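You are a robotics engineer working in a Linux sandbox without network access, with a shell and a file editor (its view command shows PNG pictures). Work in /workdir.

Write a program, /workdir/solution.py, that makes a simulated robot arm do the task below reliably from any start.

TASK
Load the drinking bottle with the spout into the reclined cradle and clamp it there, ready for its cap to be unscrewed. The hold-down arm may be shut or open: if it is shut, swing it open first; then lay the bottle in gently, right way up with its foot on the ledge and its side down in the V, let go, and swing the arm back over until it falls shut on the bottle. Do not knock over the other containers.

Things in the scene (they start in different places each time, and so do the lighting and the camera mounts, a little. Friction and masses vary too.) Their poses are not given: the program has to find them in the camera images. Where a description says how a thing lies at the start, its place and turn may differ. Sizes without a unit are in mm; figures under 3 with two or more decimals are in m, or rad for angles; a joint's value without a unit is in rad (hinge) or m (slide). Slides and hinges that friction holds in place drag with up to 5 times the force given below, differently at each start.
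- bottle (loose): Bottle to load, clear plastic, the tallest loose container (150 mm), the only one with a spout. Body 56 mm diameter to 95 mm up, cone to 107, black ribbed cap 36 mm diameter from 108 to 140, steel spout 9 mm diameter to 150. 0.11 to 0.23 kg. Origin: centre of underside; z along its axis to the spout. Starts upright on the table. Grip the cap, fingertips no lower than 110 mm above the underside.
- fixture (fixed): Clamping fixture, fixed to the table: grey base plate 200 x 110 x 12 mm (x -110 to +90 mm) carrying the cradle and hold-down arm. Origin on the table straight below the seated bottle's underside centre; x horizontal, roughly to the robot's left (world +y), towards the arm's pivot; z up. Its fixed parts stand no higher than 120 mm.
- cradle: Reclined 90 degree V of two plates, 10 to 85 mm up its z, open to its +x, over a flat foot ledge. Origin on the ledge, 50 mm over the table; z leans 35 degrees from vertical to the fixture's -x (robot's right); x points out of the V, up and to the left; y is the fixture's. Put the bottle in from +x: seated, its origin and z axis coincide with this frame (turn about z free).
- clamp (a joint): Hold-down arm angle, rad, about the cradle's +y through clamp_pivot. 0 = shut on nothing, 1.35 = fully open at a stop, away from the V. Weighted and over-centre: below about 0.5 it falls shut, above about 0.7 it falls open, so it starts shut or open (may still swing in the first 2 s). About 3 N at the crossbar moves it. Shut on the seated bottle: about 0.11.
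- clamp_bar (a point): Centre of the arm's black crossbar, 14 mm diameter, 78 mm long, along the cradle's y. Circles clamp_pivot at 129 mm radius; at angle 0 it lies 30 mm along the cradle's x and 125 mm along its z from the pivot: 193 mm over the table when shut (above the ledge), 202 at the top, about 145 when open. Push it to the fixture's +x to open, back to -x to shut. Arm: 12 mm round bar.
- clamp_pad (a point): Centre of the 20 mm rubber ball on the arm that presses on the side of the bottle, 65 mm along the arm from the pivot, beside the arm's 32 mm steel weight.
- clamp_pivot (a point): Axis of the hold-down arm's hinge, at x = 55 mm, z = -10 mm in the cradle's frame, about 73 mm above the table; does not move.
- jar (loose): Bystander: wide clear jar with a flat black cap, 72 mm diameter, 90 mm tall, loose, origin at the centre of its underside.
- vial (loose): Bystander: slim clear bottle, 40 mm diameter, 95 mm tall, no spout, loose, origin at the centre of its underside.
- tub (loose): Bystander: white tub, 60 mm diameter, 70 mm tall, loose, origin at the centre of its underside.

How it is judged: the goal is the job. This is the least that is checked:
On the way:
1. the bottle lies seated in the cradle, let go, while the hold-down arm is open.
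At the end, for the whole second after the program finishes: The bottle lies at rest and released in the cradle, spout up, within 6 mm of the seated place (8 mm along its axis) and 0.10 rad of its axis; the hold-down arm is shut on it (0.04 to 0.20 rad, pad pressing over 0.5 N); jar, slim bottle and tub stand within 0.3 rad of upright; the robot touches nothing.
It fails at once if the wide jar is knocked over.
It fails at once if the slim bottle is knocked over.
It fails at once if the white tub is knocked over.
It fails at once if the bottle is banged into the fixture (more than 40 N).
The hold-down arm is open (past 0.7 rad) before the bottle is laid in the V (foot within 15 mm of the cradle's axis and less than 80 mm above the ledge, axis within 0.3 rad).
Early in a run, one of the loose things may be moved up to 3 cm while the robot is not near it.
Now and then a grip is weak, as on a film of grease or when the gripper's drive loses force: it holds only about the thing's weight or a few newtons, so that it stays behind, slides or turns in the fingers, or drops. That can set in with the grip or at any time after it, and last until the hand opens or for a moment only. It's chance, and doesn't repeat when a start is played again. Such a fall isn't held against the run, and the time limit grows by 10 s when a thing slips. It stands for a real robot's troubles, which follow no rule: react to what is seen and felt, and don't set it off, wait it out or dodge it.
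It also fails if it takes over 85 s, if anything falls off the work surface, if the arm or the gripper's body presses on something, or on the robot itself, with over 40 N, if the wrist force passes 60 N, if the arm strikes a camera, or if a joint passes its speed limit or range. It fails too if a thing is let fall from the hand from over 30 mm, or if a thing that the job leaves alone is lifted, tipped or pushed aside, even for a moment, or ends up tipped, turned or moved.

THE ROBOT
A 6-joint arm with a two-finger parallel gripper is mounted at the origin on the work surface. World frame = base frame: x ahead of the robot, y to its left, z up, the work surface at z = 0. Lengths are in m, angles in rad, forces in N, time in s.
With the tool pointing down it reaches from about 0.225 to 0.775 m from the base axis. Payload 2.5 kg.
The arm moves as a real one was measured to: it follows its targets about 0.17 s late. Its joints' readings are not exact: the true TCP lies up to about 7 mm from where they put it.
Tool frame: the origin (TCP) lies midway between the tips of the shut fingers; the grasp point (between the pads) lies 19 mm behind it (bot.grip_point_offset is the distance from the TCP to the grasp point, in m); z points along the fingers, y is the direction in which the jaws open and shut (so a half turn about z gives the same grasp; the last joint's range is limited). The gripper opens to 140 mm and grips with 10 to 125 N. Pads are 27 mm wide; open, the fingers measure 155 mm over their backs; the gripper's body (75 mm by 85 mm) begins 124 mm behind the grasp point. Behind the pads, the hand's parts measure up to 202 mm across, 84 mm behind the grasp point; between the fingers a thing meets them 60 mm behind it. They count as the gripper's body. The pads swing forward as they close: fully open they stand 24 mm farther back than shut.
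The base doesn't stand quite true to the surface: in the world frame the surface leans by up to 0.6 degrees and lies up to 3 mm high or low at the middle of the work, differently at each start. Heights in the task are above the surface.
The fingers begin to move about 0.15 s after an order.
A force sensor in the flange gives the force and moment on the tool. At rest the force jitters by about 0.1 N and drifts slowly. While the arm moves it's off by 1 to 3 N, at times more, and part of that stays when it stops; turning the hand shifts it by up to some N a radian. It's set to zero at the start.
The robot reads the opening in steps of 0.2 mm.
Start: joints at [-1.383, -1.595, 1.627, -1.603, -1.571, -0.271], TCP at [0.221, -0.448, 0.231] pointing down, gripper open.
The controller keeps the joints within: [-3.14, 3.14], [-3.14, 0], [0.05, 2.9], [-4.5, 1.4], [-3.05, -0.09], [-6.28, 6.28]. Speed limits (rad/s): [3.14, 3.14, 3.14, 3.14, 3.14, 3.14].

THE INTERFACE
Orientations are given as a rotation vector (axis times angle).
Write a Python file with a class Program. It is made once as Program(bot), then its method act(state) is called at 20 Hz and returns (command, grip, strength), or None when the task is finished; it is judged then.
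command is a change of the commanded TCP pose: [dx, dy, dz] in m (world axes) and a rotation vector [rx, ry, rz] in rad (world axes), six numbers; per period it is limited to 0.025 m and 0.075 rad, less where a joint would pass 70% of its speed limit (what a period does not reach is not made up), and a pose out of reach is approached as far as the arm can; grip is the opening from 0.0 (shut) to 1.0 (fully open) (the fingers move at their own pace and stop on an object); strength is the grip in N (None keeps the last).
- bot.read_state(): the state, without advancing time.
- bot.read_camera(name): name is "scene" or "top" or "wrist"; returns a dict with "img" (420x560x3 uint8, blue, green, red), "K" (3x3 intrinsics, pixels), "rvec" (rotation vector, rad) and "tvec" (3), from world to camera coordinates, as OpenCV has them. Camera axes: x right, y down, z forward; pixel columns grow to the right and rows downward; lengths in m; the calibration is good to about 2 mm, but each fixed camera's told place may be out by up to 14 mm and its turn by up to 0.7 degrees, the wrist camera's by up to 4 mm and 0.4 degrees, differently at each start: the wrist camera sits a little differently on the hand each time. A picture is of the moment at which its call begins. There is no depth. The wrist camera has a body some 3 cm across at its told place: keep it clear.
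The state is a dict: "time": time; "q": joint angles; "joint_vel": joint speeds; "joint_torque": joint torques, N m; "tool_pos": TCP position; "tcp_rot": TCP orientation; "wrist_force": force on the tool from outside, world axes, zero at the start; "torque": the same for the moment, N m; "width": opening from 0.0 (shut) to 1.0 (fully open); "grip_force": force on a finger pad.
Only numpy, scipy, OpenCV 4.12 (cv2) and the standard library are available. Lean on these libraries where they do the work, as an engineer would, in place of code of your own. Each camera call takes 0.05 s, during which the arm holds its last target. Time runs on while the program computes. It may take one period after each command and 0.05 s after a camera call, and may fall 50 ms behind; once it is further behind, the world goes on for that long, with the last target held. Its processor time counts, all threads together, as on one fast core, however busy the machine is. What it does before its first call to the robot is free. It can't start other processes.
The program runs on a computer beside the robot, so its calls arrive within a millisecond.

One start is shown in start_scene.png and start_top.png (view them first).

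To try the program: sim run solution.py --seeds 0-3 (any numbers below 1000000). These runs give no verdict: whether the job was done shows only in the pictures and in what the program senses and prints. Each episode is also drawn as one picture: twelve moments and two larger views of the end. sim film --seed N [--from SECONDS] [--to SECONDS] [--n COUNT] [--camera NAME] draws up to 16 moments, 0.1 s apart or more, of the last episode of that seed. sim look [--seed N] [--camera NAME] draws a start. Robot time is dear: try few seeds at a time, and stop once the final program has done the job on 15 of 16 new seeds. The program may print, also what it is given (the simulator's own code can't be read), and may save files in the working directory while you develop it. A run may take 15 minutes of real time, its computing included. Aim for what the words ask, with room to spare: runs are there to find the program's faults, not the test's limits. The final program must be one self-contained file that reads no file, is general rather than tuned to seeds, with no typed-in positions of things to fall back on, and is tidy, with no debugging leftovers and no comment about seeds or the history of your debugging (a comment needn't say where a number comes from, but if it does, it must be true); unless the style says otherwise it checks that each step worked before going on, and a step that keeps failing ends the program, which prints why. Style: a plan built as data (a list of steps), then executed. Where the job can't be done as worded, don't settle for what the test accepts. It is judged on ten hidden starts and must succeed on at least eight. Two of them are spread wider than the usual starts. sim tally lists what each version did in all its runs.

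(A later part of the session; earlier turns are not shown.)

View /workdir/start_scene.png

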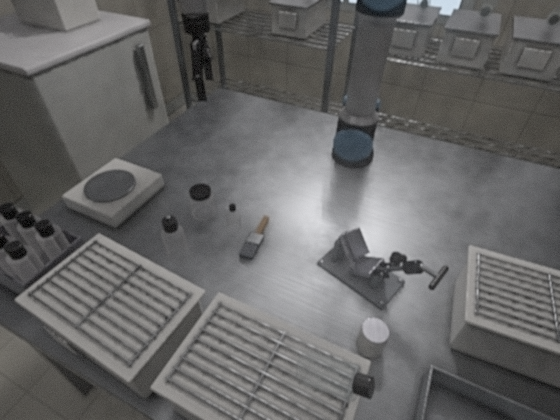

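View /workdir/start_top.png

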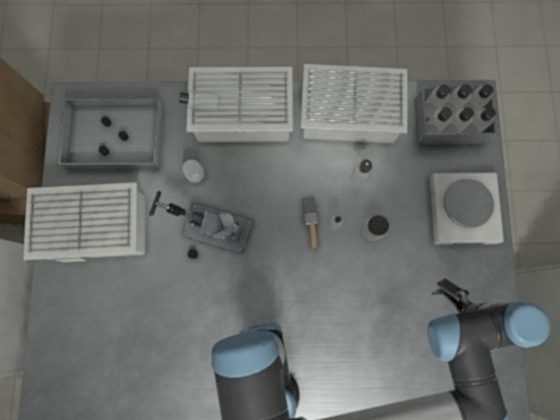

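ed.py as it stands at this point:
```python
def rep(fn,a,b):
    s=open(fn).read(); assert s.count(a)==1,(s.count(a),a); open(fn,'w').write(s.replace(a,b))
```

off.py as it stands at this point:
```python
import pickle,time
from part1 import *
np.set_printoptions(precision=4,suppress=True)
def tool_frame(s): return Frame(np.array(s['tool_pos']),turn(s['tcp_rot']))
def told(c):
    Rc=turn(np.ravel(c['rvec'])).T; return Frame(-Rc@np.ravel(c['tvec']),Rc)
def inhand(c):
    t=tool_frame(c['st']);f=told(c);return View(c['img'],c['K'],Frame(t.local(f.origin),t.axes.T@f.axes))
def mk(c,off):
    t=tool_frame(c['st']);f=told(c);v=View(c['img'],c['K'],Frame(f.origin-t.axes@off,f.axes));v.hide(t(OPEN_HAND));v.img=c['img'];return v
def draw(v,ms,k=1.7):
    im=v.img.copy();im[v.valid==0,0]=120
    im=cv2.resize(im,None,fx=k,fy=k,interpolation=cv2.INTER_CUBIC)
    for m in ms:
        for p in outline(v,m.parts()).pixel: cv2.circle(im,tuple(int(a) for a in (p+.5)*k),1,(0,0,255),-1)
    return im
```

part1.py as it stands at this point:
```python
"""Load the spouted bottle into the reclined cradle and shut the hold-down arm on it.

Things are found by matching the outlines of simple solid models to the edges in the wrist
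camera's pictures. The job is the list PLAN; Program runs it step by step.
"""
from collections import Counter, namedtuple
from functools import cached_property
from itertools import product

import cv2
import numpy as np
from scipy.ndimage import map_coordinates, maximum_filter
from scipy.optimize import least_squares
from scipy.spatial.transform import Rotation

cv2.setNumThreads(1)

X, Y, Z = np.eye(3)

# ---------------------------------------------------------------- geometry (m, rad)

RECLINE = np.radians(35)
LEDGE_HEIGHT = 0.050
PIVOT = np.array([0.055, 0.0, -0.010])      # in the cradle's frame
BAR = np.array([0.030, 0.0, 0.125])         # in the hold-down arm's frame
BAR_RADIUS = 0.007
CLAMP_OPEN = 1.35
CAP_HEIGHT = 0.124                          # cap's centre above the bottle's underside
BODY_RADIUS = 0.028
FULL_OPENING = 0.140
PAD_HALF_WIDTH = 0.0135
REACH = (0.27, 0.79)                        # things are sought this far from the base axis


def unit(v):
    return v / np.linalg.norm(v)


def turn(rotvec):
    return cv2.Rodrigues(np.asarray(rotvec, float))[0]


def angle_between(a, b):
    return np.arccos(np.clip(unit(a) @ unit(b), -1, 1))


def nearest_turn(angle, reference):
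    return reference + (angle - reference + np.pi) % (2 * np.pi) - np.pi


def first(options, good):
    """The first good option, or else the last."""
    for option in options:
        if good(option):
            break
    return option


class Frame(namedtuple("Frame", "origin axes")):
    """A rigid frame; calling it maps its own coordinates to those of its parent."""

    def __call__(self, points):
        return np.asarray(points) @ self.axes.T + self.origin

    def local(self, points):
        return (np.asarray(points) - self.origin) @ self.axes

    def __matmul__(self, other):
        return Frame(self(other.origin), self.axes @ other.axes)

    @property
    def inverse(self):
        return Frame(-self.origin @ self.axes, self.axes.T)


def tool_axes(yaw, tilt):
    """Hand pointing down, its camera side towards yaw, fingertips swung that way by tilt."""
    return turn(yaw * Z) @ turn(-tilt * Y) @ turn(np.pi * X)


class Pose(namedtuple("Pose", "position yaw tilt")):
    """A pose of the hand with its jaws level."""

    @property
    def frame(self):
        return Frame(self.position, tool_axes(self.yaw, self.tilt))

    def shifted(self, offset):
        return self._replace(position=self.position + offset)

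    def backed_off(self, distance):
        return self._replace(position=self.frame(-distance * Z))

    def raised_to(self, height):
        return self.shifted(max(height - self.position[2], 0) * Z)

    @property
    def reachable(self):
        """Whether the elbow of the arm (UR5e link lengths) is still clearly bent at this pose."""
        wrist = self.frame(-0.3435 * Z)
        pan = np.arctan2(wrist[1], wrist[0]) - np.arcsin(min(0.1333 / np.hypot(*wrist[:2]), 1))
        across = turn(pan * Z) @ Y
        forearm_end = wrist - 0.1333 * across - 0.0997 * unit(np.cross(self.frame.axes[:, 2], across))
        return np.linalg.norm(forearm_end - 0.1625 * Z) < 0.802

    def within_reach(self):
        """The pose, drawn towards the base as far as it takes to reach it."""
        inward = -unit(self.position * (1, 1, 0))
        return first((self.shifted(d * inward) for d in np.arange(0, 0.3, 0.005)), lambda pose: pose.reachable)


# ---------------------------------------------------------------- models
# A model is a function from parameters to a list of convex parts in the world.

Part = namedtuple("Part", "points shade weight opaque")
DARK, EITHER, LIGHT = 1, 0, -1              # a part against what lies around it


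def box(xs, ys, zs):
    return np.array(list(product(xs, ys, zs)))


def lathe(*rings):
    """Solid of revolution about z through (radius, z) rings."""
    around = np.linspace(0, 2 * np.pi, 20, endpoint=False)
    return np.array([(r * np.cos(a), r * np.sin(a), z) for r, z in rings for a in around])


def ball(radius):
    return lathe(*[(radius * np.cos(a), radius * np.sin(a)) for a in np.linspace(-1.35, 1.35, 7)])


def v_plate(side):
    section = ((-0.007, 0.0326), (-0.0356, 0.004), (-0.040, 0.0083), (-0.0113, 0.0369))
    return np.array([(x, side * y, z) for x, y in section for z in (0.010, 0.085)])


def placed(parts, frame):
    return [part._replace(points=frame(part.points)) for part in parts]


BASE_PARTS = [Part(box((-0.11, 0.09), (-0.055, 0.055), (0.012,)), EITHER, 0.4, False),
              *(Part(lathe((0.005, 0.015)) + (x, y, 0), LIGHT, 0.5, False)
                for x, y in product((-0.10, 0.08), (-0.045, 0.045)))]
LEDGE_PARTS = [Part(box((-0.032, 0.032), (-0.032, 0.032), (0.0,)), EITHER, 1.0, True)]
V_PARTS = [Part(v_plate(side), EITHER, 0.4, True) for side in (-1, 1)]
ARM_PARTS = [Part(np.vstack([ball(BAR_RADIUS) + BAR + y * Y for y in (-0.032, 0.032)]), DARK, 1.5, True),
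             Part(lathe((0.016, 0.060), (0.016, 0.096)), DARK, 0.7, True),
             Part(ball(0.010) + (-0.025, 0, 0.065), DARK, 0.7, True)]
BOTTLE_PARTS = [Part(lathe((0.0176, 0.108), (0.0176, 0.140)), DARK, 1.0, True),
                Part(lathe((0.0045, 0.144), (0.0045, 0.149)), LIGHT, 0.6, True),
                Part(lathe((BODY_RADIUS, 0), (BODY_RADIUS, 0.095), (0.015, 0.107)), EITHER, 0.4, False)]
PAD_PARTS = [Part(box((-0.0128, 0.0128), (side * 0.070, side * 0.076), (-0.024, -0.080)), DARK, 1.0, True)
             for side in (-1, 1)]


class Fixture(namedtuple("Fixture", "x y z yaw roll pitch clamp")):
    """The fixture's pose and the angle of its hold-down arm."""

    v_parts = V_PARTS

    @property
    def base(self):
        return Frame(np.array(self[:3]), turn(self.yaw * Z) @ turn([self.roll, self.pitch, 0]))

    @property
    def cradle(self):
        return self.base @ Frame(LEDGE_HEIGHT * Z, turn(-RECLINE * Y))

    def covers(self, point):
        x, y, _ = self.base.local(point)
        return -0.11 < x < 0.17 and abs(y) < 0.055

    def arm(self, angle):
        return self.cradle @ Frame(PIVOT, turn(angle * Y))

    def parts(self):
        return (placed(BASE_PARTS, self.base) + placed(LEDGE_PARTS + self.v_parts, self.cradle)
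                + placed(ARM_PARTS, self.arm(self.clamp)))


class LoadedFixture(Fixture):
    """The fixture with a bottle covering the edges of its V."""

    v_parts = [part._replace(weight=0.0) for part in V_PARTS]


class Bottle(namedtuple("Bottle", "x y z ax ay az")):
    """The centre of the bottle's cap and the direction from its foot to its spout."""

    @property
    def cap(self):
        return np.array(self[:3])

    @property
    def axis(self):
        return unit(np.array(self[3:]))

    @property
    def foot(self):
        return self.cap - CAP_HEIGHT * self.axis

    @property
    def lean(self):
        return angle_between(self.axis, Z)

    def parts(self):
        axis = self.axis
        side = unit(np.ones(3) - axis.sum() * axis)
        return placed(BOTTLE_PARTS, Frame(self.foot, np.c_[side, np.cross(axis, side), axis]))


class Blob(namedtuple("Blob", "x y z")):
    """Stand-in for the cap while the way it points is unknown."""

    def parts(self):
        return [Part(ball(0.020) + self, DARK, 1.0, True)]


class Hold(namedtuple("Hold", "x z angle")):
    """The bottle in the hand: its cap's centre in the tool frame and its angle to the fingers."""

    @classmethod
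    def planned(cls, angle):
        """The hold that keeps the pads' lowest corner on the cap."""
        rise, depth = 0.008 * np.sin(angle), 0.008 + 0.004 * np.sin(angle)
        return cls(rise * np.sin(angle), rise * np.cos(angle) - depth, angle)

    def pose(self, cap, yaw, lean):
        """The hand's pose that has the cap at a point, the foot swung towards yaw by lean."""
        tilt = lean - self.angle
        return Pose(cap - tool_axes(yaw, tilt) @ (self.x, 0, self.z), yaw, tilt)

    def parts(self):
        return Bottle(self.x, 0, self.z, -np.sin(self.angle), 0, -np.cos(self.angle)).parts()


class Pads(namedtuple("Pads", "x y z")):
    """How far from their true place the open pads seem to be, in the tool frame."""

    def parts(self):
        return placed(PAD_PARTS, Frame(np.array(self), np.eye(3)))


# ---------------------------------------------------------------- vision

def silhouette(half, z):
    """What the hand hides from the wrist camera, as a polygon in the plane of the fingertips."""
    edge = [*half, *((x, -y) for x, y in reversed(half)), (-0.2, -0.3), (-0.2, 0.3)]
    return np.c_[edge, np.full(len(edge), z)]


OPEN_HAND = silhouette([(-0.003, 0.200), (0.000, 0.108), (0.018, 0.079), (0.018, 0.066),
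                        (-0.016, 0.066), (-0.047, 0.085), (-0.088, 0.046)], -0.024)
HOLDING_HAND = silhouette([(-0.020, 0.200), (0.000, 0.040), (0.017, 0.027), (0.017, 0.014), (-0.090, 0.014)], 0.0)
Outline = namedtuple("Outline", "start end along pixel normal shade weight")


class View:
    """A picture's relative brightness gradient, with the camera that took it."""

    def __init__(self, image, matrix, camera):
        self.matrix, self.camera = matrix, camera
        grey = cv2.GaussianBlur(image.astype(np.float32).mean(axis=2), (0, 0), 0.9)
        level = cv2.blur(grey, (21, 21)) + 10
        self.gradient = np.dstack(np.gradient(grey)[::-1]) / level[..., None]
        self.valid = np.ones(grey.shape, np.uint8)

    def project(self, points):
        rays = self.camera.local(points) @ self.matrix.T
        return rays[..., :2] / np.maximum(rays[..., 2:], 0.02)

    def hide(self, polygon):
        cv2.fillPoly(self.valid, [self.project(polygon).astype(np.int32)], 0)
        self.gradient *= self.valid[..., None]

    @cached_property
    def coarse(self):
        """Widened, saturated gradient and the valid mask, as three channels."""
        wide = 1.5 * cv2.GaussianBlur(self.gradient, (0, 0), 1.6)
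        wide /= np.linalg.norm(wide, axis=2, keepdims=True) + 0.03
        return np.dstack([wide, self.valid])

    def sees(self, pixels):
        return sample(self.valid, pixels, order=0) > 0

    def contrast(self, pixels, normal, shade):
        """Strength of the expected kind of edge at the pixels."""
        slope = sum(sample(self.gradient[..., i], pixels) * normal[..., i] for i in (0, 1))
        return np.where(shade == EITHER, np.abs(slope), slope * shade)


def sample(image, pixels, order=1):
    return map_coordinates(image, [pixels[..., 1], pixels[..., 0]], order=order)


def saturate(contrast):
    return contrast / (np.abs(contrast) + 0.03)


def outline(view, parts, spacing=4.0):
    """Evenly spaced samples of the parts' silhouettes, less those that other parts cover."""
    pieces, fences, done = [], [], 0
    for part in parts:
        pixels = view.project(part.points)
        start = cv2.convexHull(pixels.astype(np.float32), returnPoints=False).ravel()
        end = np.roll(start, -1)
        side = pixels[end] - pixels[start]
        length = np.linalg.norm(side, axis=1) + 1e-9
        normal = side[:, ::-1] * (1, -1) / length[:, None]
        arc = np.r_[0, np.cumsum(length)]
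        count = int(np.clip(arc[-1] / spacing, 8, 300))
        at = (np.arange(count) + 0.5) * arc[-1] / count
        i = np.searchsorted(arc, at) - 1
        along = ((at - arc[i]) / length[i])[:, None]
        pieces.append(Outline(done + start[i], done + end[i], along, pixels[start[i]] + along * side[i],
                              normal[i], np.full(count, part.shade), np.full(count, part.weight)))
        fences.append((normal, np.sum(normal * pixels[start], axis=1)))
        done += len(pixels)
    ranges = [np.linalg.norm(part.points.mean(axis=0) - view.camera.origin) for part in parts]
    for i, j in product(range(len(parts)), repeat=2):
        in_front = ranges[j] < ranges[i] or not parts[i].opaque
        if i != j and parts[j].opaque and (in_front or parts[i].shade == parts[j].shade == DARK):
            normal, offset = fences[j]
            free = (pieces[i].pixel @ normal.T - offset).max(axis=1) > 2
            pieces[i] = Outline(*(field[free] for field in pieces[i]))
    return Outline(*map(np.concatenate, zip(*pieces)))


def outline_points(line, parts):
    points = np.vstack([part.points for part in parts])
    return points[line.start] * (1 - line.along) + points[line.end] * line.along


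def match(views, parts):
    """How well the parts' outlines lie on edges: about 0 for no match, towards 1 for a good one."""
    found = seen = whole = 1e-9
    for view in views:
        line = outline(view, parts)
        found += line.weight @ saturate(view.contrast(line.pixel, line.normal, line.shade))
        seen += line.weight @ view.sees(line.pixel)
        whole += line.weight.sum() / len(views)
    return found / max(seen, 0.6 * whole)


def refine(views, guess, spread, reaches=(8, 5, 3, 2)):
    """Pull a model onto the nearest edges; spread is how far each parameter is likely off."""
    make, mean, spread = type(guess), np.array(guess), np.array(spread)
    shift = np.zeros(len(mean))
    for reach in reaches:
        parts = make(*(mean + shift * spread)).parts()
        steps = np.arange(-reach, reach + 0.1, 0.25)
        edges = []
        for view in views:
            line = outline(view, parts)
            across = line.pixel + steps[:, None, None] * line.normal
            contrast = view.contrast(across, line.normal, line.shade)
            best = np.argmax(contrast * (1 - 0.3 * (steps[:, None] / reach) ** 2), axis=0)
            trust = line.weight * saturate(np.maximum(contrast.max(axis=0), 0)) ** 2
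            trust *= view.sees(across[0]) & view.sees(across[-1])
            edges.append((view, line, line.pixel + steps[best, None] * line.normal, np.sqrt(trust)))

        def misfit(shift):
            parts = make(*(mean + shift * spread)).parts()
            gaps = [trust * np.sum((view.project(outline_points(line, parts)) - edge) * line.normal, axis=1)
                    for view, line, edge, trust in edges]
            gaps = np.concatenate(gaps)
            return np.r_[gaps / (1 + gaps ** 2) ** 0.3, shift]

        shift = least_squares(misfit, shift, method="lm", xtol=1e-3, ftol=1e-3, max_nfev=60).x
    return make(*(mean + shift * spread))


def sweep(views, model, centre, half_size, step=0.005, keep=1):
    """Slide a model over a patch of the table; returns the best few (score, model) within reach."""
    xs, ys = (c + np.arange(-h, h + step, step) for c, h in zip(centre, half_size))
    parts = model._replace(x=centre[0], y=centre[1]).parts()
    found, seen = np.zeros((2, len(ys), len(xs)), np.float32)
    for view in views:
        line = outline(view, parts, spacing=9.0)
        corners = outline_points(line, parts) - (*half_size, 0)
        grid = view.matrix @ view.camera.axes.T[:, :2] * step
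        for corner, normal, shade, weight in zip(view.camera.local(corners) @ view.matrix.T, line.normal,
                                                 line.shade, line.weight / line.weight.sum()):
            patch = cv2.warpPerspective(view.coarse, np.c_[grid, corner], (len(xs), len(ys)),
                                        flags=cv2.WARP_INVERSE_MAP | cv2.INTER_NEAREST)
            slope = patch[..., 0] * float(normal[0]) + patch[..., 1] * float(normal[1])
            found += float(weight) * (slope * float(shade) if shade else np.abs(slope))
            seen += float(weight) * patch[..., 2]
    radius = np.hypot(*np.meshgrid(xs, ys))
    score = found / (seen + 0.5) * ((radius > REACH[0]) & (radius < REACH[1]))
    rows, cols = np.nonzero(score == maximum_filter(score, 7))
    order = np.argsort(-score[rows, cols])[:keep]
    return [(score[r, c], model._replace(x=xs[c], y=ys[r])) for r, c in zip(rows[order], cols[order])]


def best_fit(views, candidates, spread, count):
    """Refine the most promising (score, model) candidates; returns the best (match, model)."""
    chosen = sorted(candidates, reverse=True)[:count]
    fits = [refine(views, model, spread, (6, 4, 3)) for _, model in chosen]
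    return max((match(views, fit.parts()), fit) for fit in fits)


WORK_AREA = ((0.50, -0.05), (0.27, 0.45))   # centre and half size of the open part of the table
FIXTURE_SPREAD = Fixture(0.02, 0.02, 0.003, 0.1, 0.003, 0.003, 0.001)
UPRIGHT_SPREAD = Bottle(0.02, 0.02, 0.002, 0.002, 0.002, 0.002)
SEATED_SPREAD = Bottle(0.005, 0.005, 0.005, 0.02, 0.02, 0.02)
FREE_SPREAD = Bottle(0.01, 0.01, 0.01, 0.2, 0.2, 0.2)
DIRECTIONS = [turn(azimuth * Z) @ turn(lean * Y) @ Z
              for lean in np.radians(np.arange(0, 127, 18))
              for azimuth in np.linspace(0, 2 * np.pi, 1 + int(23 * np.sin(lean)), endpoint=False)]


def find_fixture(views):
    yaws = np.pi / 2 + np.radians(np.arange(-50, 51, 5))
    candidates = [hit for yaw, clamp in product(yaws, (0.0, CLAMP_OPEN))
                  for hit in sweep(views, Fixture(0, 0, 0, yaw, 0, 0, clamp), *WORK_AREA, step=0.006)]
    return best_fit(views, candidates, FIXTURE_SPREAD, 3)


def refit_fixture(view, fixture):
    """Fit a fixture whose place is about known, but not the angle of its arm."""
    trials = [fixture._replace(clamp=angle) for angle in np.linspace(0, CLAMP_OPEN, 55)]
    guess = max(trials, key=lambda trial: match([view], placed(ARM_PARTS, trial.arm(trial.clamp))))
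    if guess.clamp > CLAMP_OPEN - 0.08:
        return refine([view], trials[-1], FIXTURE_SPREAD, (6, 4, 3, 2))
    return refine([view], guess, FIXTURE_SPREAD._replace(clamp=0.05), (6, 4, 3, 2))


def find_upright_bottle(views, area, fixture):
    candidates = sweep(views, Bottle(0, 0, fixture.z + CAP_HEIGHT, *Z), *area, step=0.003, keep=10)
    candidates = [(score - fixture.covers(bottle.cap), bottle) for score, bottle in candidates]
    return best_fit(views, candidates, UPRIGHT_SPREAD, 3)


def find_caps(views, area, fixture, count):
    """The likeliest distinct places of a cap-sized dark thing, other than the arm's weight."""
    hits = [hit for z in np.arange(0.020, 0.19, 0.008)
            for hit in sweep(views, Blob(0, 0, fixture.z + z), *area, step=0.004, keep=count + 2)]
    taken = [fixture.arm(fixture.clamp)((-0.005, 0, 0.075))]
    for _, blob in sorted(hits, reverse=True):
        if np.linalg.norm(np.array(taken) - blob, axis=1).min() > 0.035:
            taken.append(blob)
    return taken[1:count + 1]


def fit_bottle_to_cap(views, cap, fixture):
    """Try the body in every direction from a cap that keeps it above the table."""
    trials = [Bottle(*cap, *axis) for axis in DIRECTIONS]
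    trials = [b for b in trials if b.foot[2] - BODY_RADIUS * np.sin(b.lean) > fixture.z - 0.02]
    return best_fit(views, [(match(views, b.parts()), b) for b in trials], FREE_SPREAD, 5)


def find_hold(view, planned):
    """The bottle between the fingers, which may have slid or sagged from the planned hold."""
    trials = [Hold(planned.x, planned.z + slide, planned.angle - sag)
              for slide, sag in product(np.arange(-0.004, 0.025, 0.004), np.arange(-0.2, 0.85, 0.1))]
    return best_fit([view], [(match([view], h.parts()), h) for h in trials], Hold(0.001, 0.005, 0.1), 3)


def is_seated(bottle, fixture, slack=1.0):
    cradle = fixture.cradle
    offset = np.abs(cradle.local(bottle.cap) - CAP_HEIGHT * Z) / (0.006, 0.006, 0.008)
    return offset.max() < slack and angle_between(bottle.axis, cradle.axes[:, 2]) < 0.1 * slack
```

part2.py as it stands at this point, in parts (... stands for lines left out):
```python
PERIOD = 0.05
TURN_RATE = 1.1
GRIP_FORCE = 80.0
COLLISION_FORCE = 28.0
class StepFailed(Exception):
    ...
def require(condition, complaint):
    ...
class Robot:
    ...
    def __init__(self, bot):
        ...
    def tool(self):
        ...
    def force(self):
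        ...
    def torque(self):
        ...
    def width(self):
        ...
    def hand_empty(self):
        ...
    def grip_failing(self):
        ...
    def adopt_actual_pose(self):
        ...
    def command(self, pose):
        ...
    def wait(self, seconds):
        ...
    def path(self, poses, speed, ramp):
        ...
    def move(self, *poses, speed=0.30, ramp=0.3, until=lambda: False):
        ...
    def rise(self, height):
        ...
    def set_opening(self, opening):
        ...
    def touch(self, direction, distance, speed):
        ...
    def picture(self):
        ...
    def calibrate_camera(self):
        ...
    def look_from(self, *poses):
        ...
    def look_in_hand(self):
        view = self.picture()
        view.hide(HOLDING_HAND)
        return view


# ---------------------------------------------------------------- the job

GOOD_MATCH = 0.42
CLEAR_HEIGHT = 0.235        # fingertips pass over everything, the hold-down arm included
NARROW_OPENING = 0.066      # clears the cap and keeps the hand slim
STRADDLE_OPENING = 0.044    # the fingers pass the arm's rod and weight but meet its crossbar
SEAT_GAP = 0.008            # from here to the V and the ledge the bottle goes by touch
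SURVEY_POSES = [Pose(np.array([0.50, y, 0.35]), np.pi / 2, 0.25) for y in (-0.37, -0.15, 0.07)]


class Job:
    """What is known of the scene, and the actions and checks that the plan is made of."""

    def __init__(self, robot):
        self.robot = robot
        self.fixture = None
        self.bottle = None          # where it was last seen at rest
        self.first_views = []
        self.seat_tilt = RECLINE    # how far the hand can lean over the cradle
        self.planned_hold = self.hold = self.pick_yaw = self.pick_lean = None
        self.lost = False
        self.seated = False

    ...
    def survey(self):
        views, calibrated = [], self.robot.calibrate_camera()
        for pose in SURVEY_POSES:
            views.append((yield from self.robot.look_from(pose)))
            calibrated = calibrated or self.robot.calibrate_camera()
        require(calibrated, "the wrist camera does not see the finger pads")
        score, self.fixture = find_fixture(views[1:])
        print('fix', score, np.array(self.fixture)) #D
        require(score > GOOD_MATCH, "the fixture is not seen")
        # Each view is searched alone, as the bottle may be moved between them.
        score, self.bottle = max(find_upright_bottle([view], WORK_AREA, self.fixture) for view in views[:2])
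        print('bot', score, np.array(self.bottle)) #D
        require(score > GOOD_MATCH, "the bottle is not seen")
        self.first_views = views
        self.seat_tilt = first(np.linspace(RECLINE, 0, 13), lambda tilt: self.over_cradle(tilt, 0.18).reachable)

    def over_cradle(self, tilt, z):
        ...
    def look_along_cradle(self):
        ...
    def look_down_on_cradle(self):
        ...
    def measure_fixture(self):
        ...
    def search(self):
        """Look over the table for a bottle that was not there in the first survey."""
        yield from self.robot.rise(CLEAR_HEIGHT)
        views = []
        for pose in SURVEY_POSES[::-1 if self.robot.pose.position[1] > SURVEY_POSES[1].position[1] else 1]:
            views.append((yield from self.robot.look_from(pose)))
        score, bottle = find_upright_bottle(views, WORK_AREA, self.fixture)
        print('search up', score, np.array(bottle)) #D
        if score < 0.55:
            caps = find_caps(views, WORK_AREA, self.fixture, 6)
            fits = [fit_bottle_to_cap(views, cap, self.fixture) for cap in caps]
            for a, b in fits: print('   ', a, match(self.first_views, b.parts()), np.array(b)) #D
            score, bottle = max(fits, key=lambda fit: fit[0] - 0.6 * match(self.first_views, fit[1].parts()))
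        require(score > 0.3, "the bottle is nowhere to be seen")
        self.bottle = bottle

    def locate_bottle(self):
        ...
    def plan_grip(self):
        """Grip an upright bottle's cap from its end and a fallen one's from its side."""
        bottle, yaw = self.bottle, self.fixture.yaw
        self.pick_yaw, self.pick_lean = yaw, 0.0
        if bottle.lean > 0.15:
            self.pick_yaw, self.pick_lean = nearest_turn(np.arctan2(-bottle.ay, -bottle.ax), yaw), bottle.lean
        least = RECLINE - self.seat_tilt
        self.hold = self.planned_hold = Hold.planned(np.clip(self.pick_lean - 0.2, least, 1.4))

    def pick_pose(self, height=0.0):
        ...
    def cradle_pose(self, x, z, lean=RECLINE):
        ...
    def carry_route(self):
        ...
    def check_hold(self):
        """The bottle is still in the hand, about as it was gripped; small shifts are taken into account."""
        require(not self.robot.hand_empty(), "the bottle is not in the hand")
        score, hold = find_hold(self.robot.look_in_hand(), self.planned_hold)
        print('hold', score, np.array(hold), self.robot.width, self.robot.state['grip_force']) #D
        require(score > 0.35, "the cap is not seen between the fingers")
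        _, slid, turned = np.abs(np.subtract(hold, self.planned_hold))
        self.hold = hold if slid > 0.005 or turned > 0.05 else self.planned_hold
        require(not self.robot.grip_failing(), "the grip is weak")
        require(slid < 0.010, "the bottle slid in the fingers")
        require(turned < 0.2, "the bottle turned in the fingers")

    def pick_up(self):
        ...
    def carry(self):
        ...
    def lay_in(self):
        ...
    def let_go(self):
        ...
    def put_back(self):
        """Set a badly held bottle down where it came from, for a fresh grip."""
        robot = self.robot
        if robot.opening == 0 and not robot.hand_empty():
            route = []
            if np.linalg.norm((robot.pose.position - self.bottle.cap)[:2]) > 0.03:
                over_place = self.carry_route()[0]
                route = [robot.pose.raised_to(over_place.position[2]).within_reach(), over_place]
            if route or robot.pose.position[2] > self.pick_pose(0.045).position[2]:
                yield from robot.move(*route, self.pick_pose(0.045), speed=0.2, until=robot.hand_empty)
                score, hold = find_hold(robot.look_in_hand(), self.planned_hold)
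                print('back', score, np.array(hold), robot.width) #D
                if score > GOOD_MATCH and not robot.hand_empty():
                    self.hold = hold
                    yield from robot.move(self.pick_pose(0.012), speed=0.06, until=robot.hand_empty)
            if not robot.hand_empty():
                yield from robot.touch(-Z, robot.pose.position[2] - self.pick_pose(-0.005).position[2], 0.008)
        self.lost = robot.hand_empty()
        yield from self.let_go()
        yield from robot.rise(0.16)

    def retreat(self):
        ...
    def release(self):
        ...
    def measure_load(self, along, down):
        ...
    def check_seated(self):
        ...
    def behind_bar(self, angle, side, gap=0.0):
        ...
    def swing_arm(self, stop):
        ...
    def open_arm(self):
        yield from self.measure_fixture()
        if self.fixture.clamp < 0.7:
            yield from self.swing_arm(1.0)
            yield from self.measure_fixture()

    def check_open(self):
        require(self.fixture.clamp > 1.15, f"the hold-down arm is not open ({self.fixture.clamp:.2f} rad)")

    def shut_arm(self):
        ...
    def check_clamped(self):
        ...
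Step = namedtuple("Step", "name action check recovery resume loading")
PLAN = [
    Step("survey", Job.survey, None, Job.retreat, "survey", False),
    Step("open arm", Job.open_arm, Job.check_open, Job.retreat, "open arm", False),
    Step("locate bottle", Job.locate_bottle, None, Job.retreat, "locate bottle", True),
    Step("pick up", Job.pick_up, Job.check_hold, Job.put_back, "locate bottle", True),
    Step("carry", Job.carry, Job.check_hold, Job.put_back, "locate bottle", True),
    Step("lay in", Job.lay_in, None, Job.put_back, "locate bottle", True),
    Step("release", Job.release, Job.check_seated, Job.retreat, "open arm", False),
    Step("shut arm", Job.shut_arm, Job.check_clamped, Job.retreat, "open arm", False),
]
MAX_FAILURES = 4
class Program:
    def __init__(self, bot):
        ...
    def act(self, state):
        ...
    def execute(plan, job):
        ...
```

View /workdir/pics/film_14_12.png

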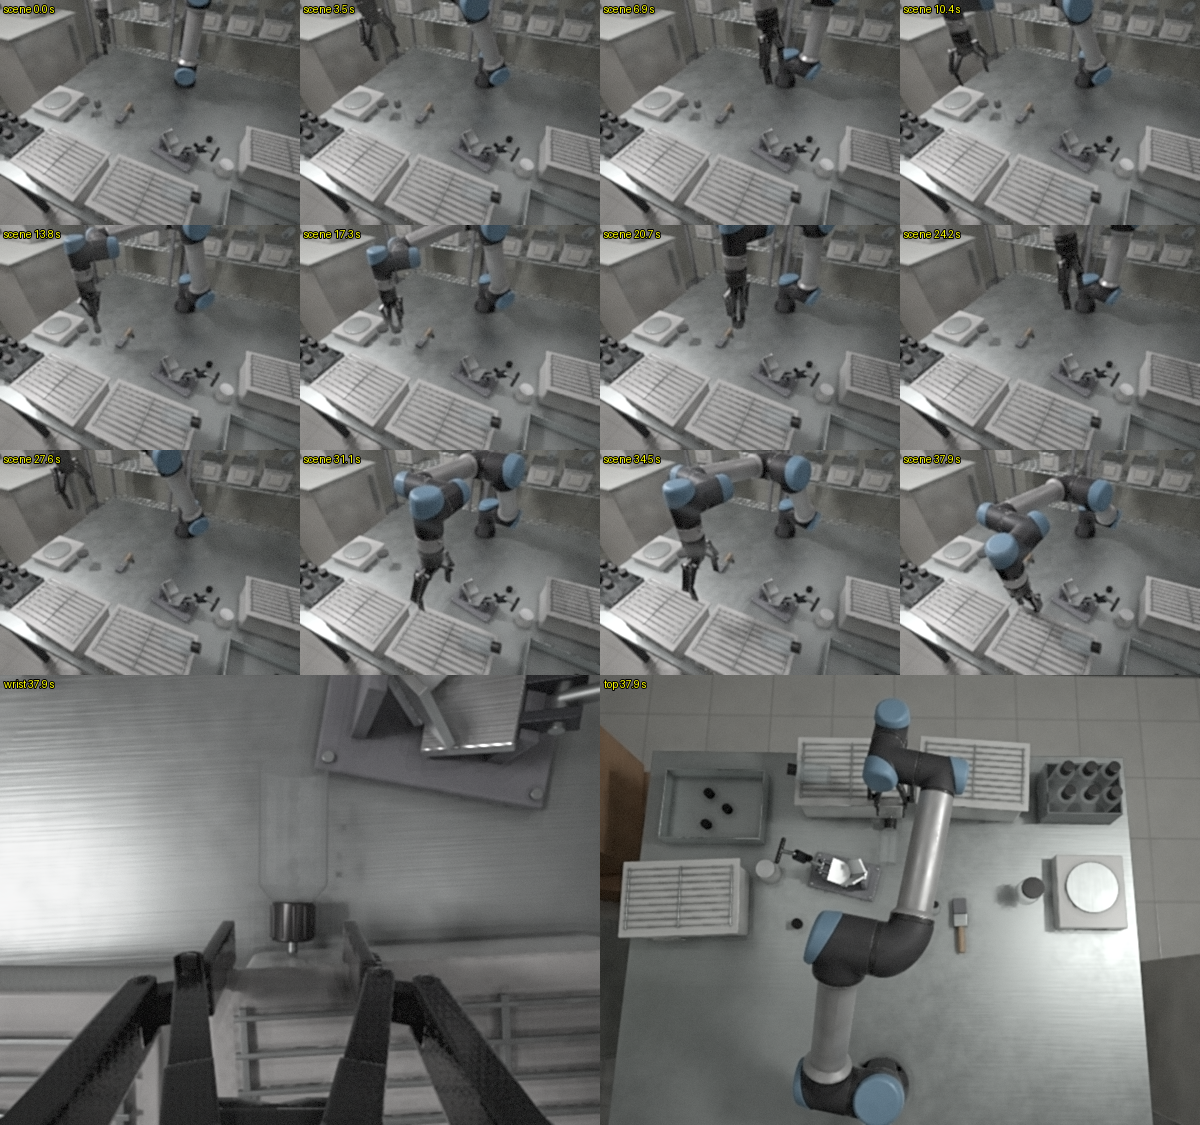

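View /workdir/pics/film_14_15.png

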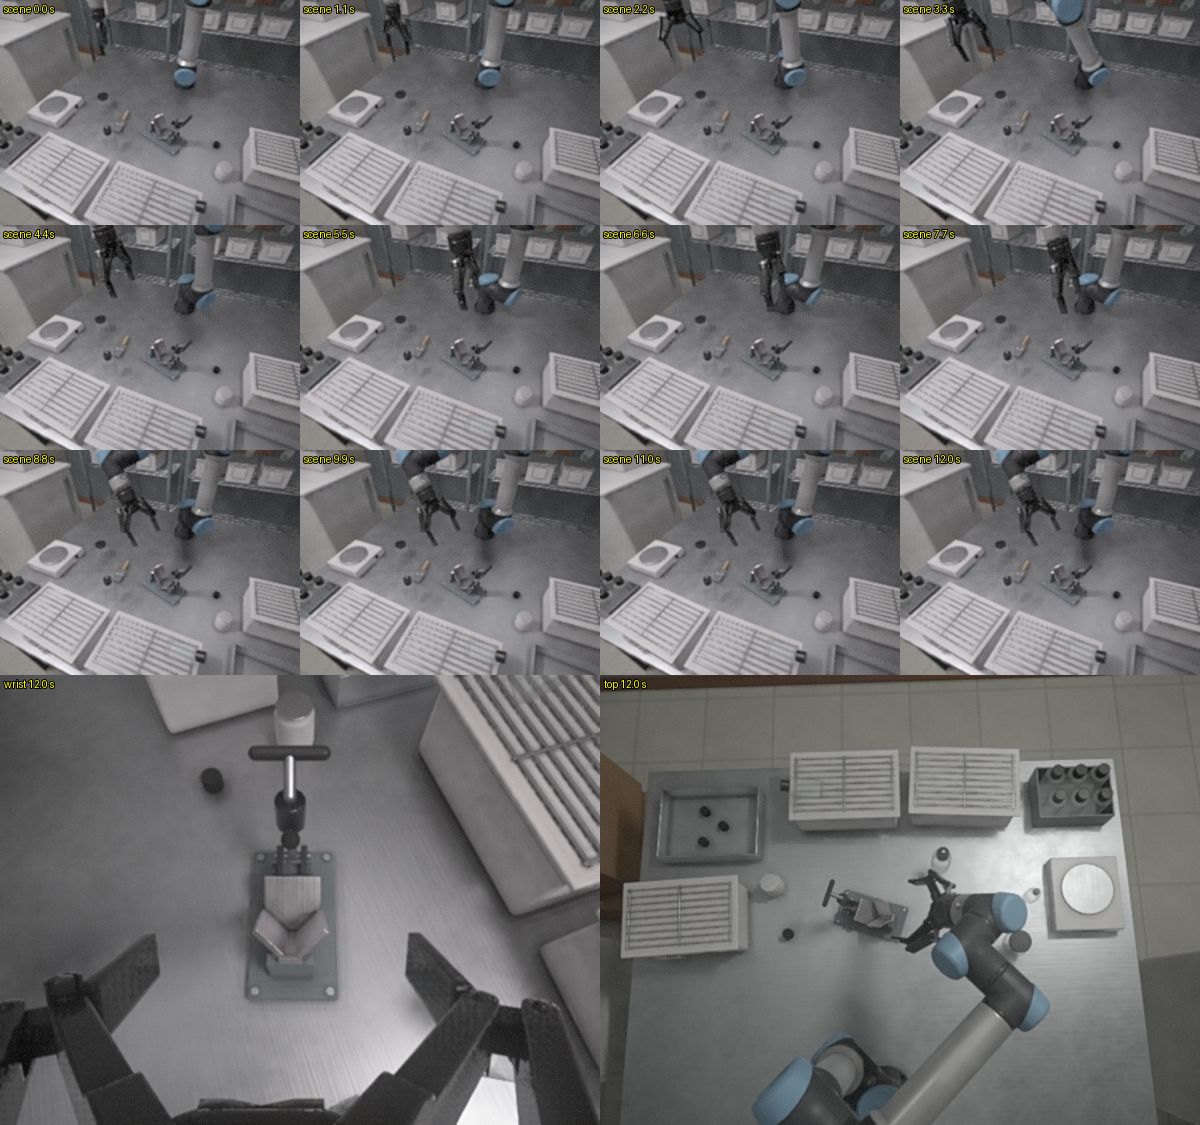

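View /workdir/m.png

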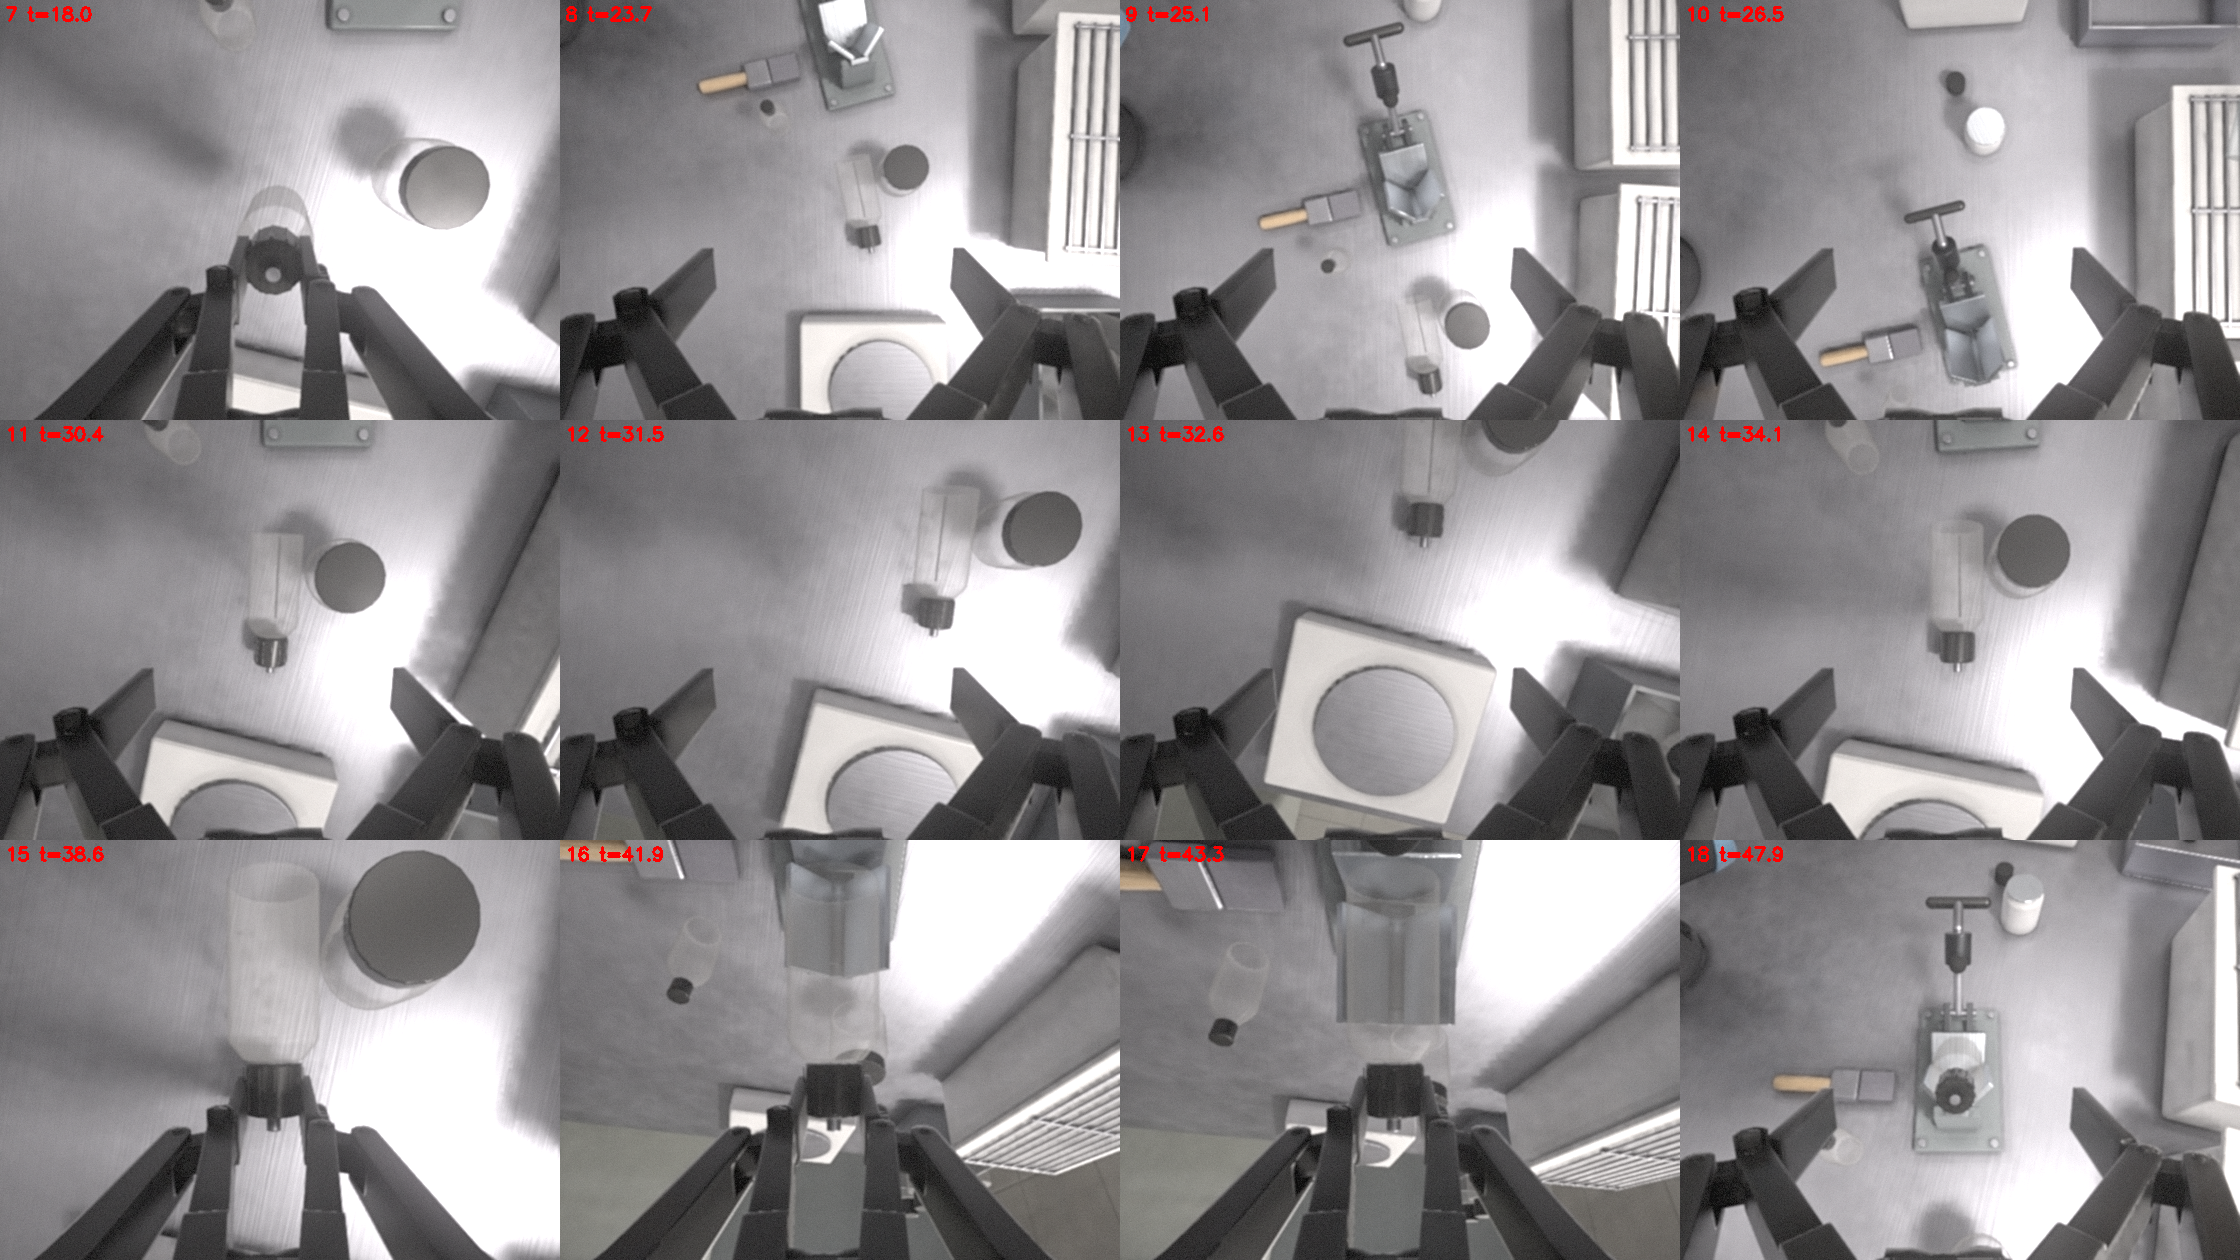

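```bash
cd /workdir; python3 - <<'E'
from ed import rep
rep('part1.py','''product(yaws, (0.0, CLAMP_OPEN))
                  for hit in sweep(views, Fixture(0, 0, 0, yaw, 0, 0, clamp), *WORK_AREA, step=0.006)]
    return best_fit(views, candidates, FIXTURE_SPREAD, 3)''','''product(yaws, (0.0, 0.5, 0.7, CLAMP_OPEN))
                  for hit in sweep(views, Fixture(0, 0, 0, yaw, 0, 0, clamp), *FIXTURE_AREA, step=0.006)]
    return best_fit(views, candidates, FIXTURE_SPREAD._replace(clamp=0.05), 4)''')
rep('part1.py',"FIXTURE_SPREAD = ","FIXTURE_AREA = ((0.53, 0.05), (0.23, 0.28))\nFIXTURE_SPREAD = ")
rep('part1.py','''    return best_fit([view], [(match([view], h.parts()), h) for h in trials], Hold(0.001, 0.005, 0.1), 3)
''','''    score, hold = best_fit([view], [(match([view], h.parts()), h) for h in trials], Hold(0.001, 0.003, 0.1), 3)
    # Shifts that the picture can hardly tell from none are taken as none.
    near = [Hold(*np.add(planned, shift)) for shift in product(np.linspace(-0.0015, 0.0015, 7), (0,), (-0.03, 0, 0.03))]
    unmoved = max(match([view], h.parts()) for h in near)
    return score, planned if unmoved > score - 0.1 else hold
''')
rep('part1.py',"(0.0045, 0.149)), LIGHT, 0.6","(0.0045, 0.149)), EITHER, 0.6")
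rep('part1.py',"lathe((0.0176, 0.108), (0.0176, 0.140))","lathe((0.0173, 0.108), (0.0173, 0.140))")
rep('part1.py',"side * 0.070,","side * 0.0703,")
rep('part2.py',"        self.hold = hold if slid > 0.005 or turned > 0.05 else self.planned_hold\n","        self.hold = hold\n")
rep('part2.py','require(score > 0.35, "the cap','require(score > FAINT_MATCH, "the cap')
rep('part2.py','require(score > 0.3, "the bottle is nowhere','require(score > FAINT_MATCH, "the bottle is nowhere')
rep('part2.py',"GOOD_MATCH = 0.42\n","GOOD_MATCH, FAINT_MATCH = 0.42, 0.30\n")
rep('part2.py','''        if self.fixture.clamp < 0.7:
            yield from self.swing_arm(1.0)''','''        if self.fixture.clamp <= WIDE_OPEN:
            yield from self.swing_arm(max(1.05, self.fixture.clamp + 0.1))''')
rep('part2.py',"self.fixture.clamp > 1.15","self.fixture.clamp > WIDE_OPEN")
rep('part2.py',"SURVEY_POSES = ","WIDE_OPEN = 1.15            # past this the hold-down arm is out of the bottle's and the hand's way\nSURVEY_POSES = ")
rep('part2.py',"np.clip(self.pick_lean - 0.2, least, 1.4)","np.clip(self.pick_lean, least, 1.6)")
s=open('part2.py').read()
a=s.index("        score, bottle = find_upright_bottle(views, WORK_AREA, self.fixture)\n        print('search");b=s.index("        require(score > FAINT_MATCH, \"the bottle is nowhere")
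s=s[:a]+'''
        def novelty(fit):
            score, bottle = fit
            in_place = np.linalg.norm(bottle.cap - self.first_place) < 0.04 and bottle.lean < 0.05
            return score if in_place else score - 0.7 * max(match(self.first_views, bottle.parts()), 0)

        fits = [find_upright_bottle(views, WORK_AREA, self.fixture)]
        if novelty(fits[0]) < 0.52:
            caps = find_caps(views, WORK_AREA, self.fixture, 8)
            fits += [fit_bottle_to_cap(views, cap, self.fixture) for cap in caps]
        for a, b in fits: print('   ', a, novelty((a, b)), np.array(b)) #D
        score, bottle = max(fits, key=novelty)
'''+s[b:]
s=s.replace("        self.first_views = views\n","        self.first_views, self.first_place = views, self.bottle.cap\n").replace("        self.first_views = []\n","        self.first_views = self.first_place = None\n").replace('''"""Look over the table for a bottle that was not there in the first survey."""''','''"""Look over the table for the bottle, discounting look-alikes that the first survey showed too."""''')
open('part2.py','w').write(s)
E
cat > o5.py <<'E'
from off import *
import glob
for fn in sorted(glob.glob('data/r8*.pkl')):
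    sh,log=pickle.load(open(fn,'rb'))
    off=np.array(refine([inhand(sh[0])],Pads(0,0,0),[.003]*3,(12,8,4,2)));print(fn,off)
    if fn>'data/r85':
        V=[mk(c,off) for c in sh[1:4]];t=time.process_time();s,f=find_fixture(V[1:]);print(' fix',round(s,2),np.array(f),time.process_time()-t)
        for v in V: s,b=find_upright_bottle([v],WORK_AREA,f);print('  bot',round(s,2),b.cap)
    for c in sh:
        if c['st']['width']<.5:
            v=inhand(c);v.camera=v.camera._replace(origin=v.camera.origin-off);v.hide(HOLDING_HAND)
            p=Hold.planned(1.33 if c['st']['time']>37 else 0)
            s,h=find_hold(v,p);print('  hold',round(s,2),round(match([v],p.parts()),2),np.array(h)-p)
E
python3 o5.py
```

```text
data/r80409114.pkl [-0.002   0.0007  0.0005]
  hold 0.63 0.61 [0. 0. 0.]
  hold 0.62 0.6 [0. 0. 0.]
  hold 0.63 0.61 [0. 0. 0.]
  hold 0.66 0.61 [0. 0. 0.]
  hold 0.66 0.58 [0. 0. 0.]
data/r80410503.pkl [-0.001  -0.0027 -0.001 ]
  hold 0.66 0.67 [0. 0. 0.]
  hold 0.54 0.54 [0. 0. 0.]
  hold 0.64 0.62 [0. 0. 0.]
  hold 0.66 0.64 [0. 0. 0.]
  hold 0.65 0.62 [0. 0. 0.]
data/r84211985.pkl [ 0.0006  0.     -0.0019]
  hold 0.7 0.69 [0. 0. 0.]
  hold 0.7 0.7 [0. 0. 0.]
  hold 0.7 0.69 [0. 0. 0.]
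data/r84215903.pkl [-0.0006  0.0008  0.0014]
  hold 0.64 0.63 [0. 0. 0.]
  hold 0.71 0.68 [0. 0. 0.]
  hold 0.71 0.69 [0. 0. 0.]
data/r84216132.pkl [ 0.002   0.0005 -0.0012]
  hold 0.65 0.63 [0. 0. 0.]
  hold 0.7 0.68 [0. 0. 0.]
  hold 0.69 0.67 [0. 0. 0.]
data/r85111189.pkl [ 0.0014 -0.0007 -0.0023]
 fix 0.67 [0.5964 0.1312 0.003  1.3455 0.0008 0.0003 1.4026] 1.6885119990000002
  bot 0.74 [ 0.5574 -0.3101  0.1262]
  bot 0.7 [ 0.559  -0.313   0.1263]
  bot 0.47 [ 0.5003 -0.1051  0.127 ]
  hold 0.74 0.73 [0. 0. 0.]
data/r85112563.pkl [-0.001   0.001  -0.0013]
 fix 0.62 [ 0.5107 -0.0543  0.0002  1.8299 -0.0005  0.0024  1.3719] 1.656661733
  bot 0.64 [ 0.4814 -0.3444  0.1241]
  bot 0.67 [ 0.483  -0.3466  0.1242]
  bot 0.42 [0.493  0.2704 0.1234]
  hold 0.7 0.68 [0. 0. 0.]
  hold 0.53 0.52 [0. 0. 0.]
  hold 0.48 0.48 [0. 0. 0.]
  hold 0.51 0.49 [0. 0. 0.]
data/r85116506.pkl [ 0.0009 -0.0038 -0.0025]
 fix 0.64 [ 0.5105  0.0397 -0.0028  1.261  -0.0009  0.0018  0.7275] 1.668772894
  bot 0.76 [ 0.6569 -0.1822  0.1206]
  bot 0.38 [ 0.5381 -0.1914  0.1215]
  bot 0.48 [0.5551 0.0985 0.121 ]
data/r85116713.pkl [ 0.0007  0.0023 -0.0018]
 fix 0.67 [ 0.4835  0.1396  0.0022  1.4103 -0.0013  0.0015  1.3743] 1.6598949970000003
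  bot 0.75 [ 0.3655 -0.3166  0.1258]
  bot 0.4 [0.4969 0.0393 0.126 ]
  bot 0.46 [0.5754 0.2225 0.1265]
  hold 0.69 0.7 [0. 0. 0.]
  hold 0.51 0.37 [0. 0. 0.]
  hold 0.58 0.45 [0. 0. 0.]
  hold 0.51 0.43 [0. 0. 0.]
```

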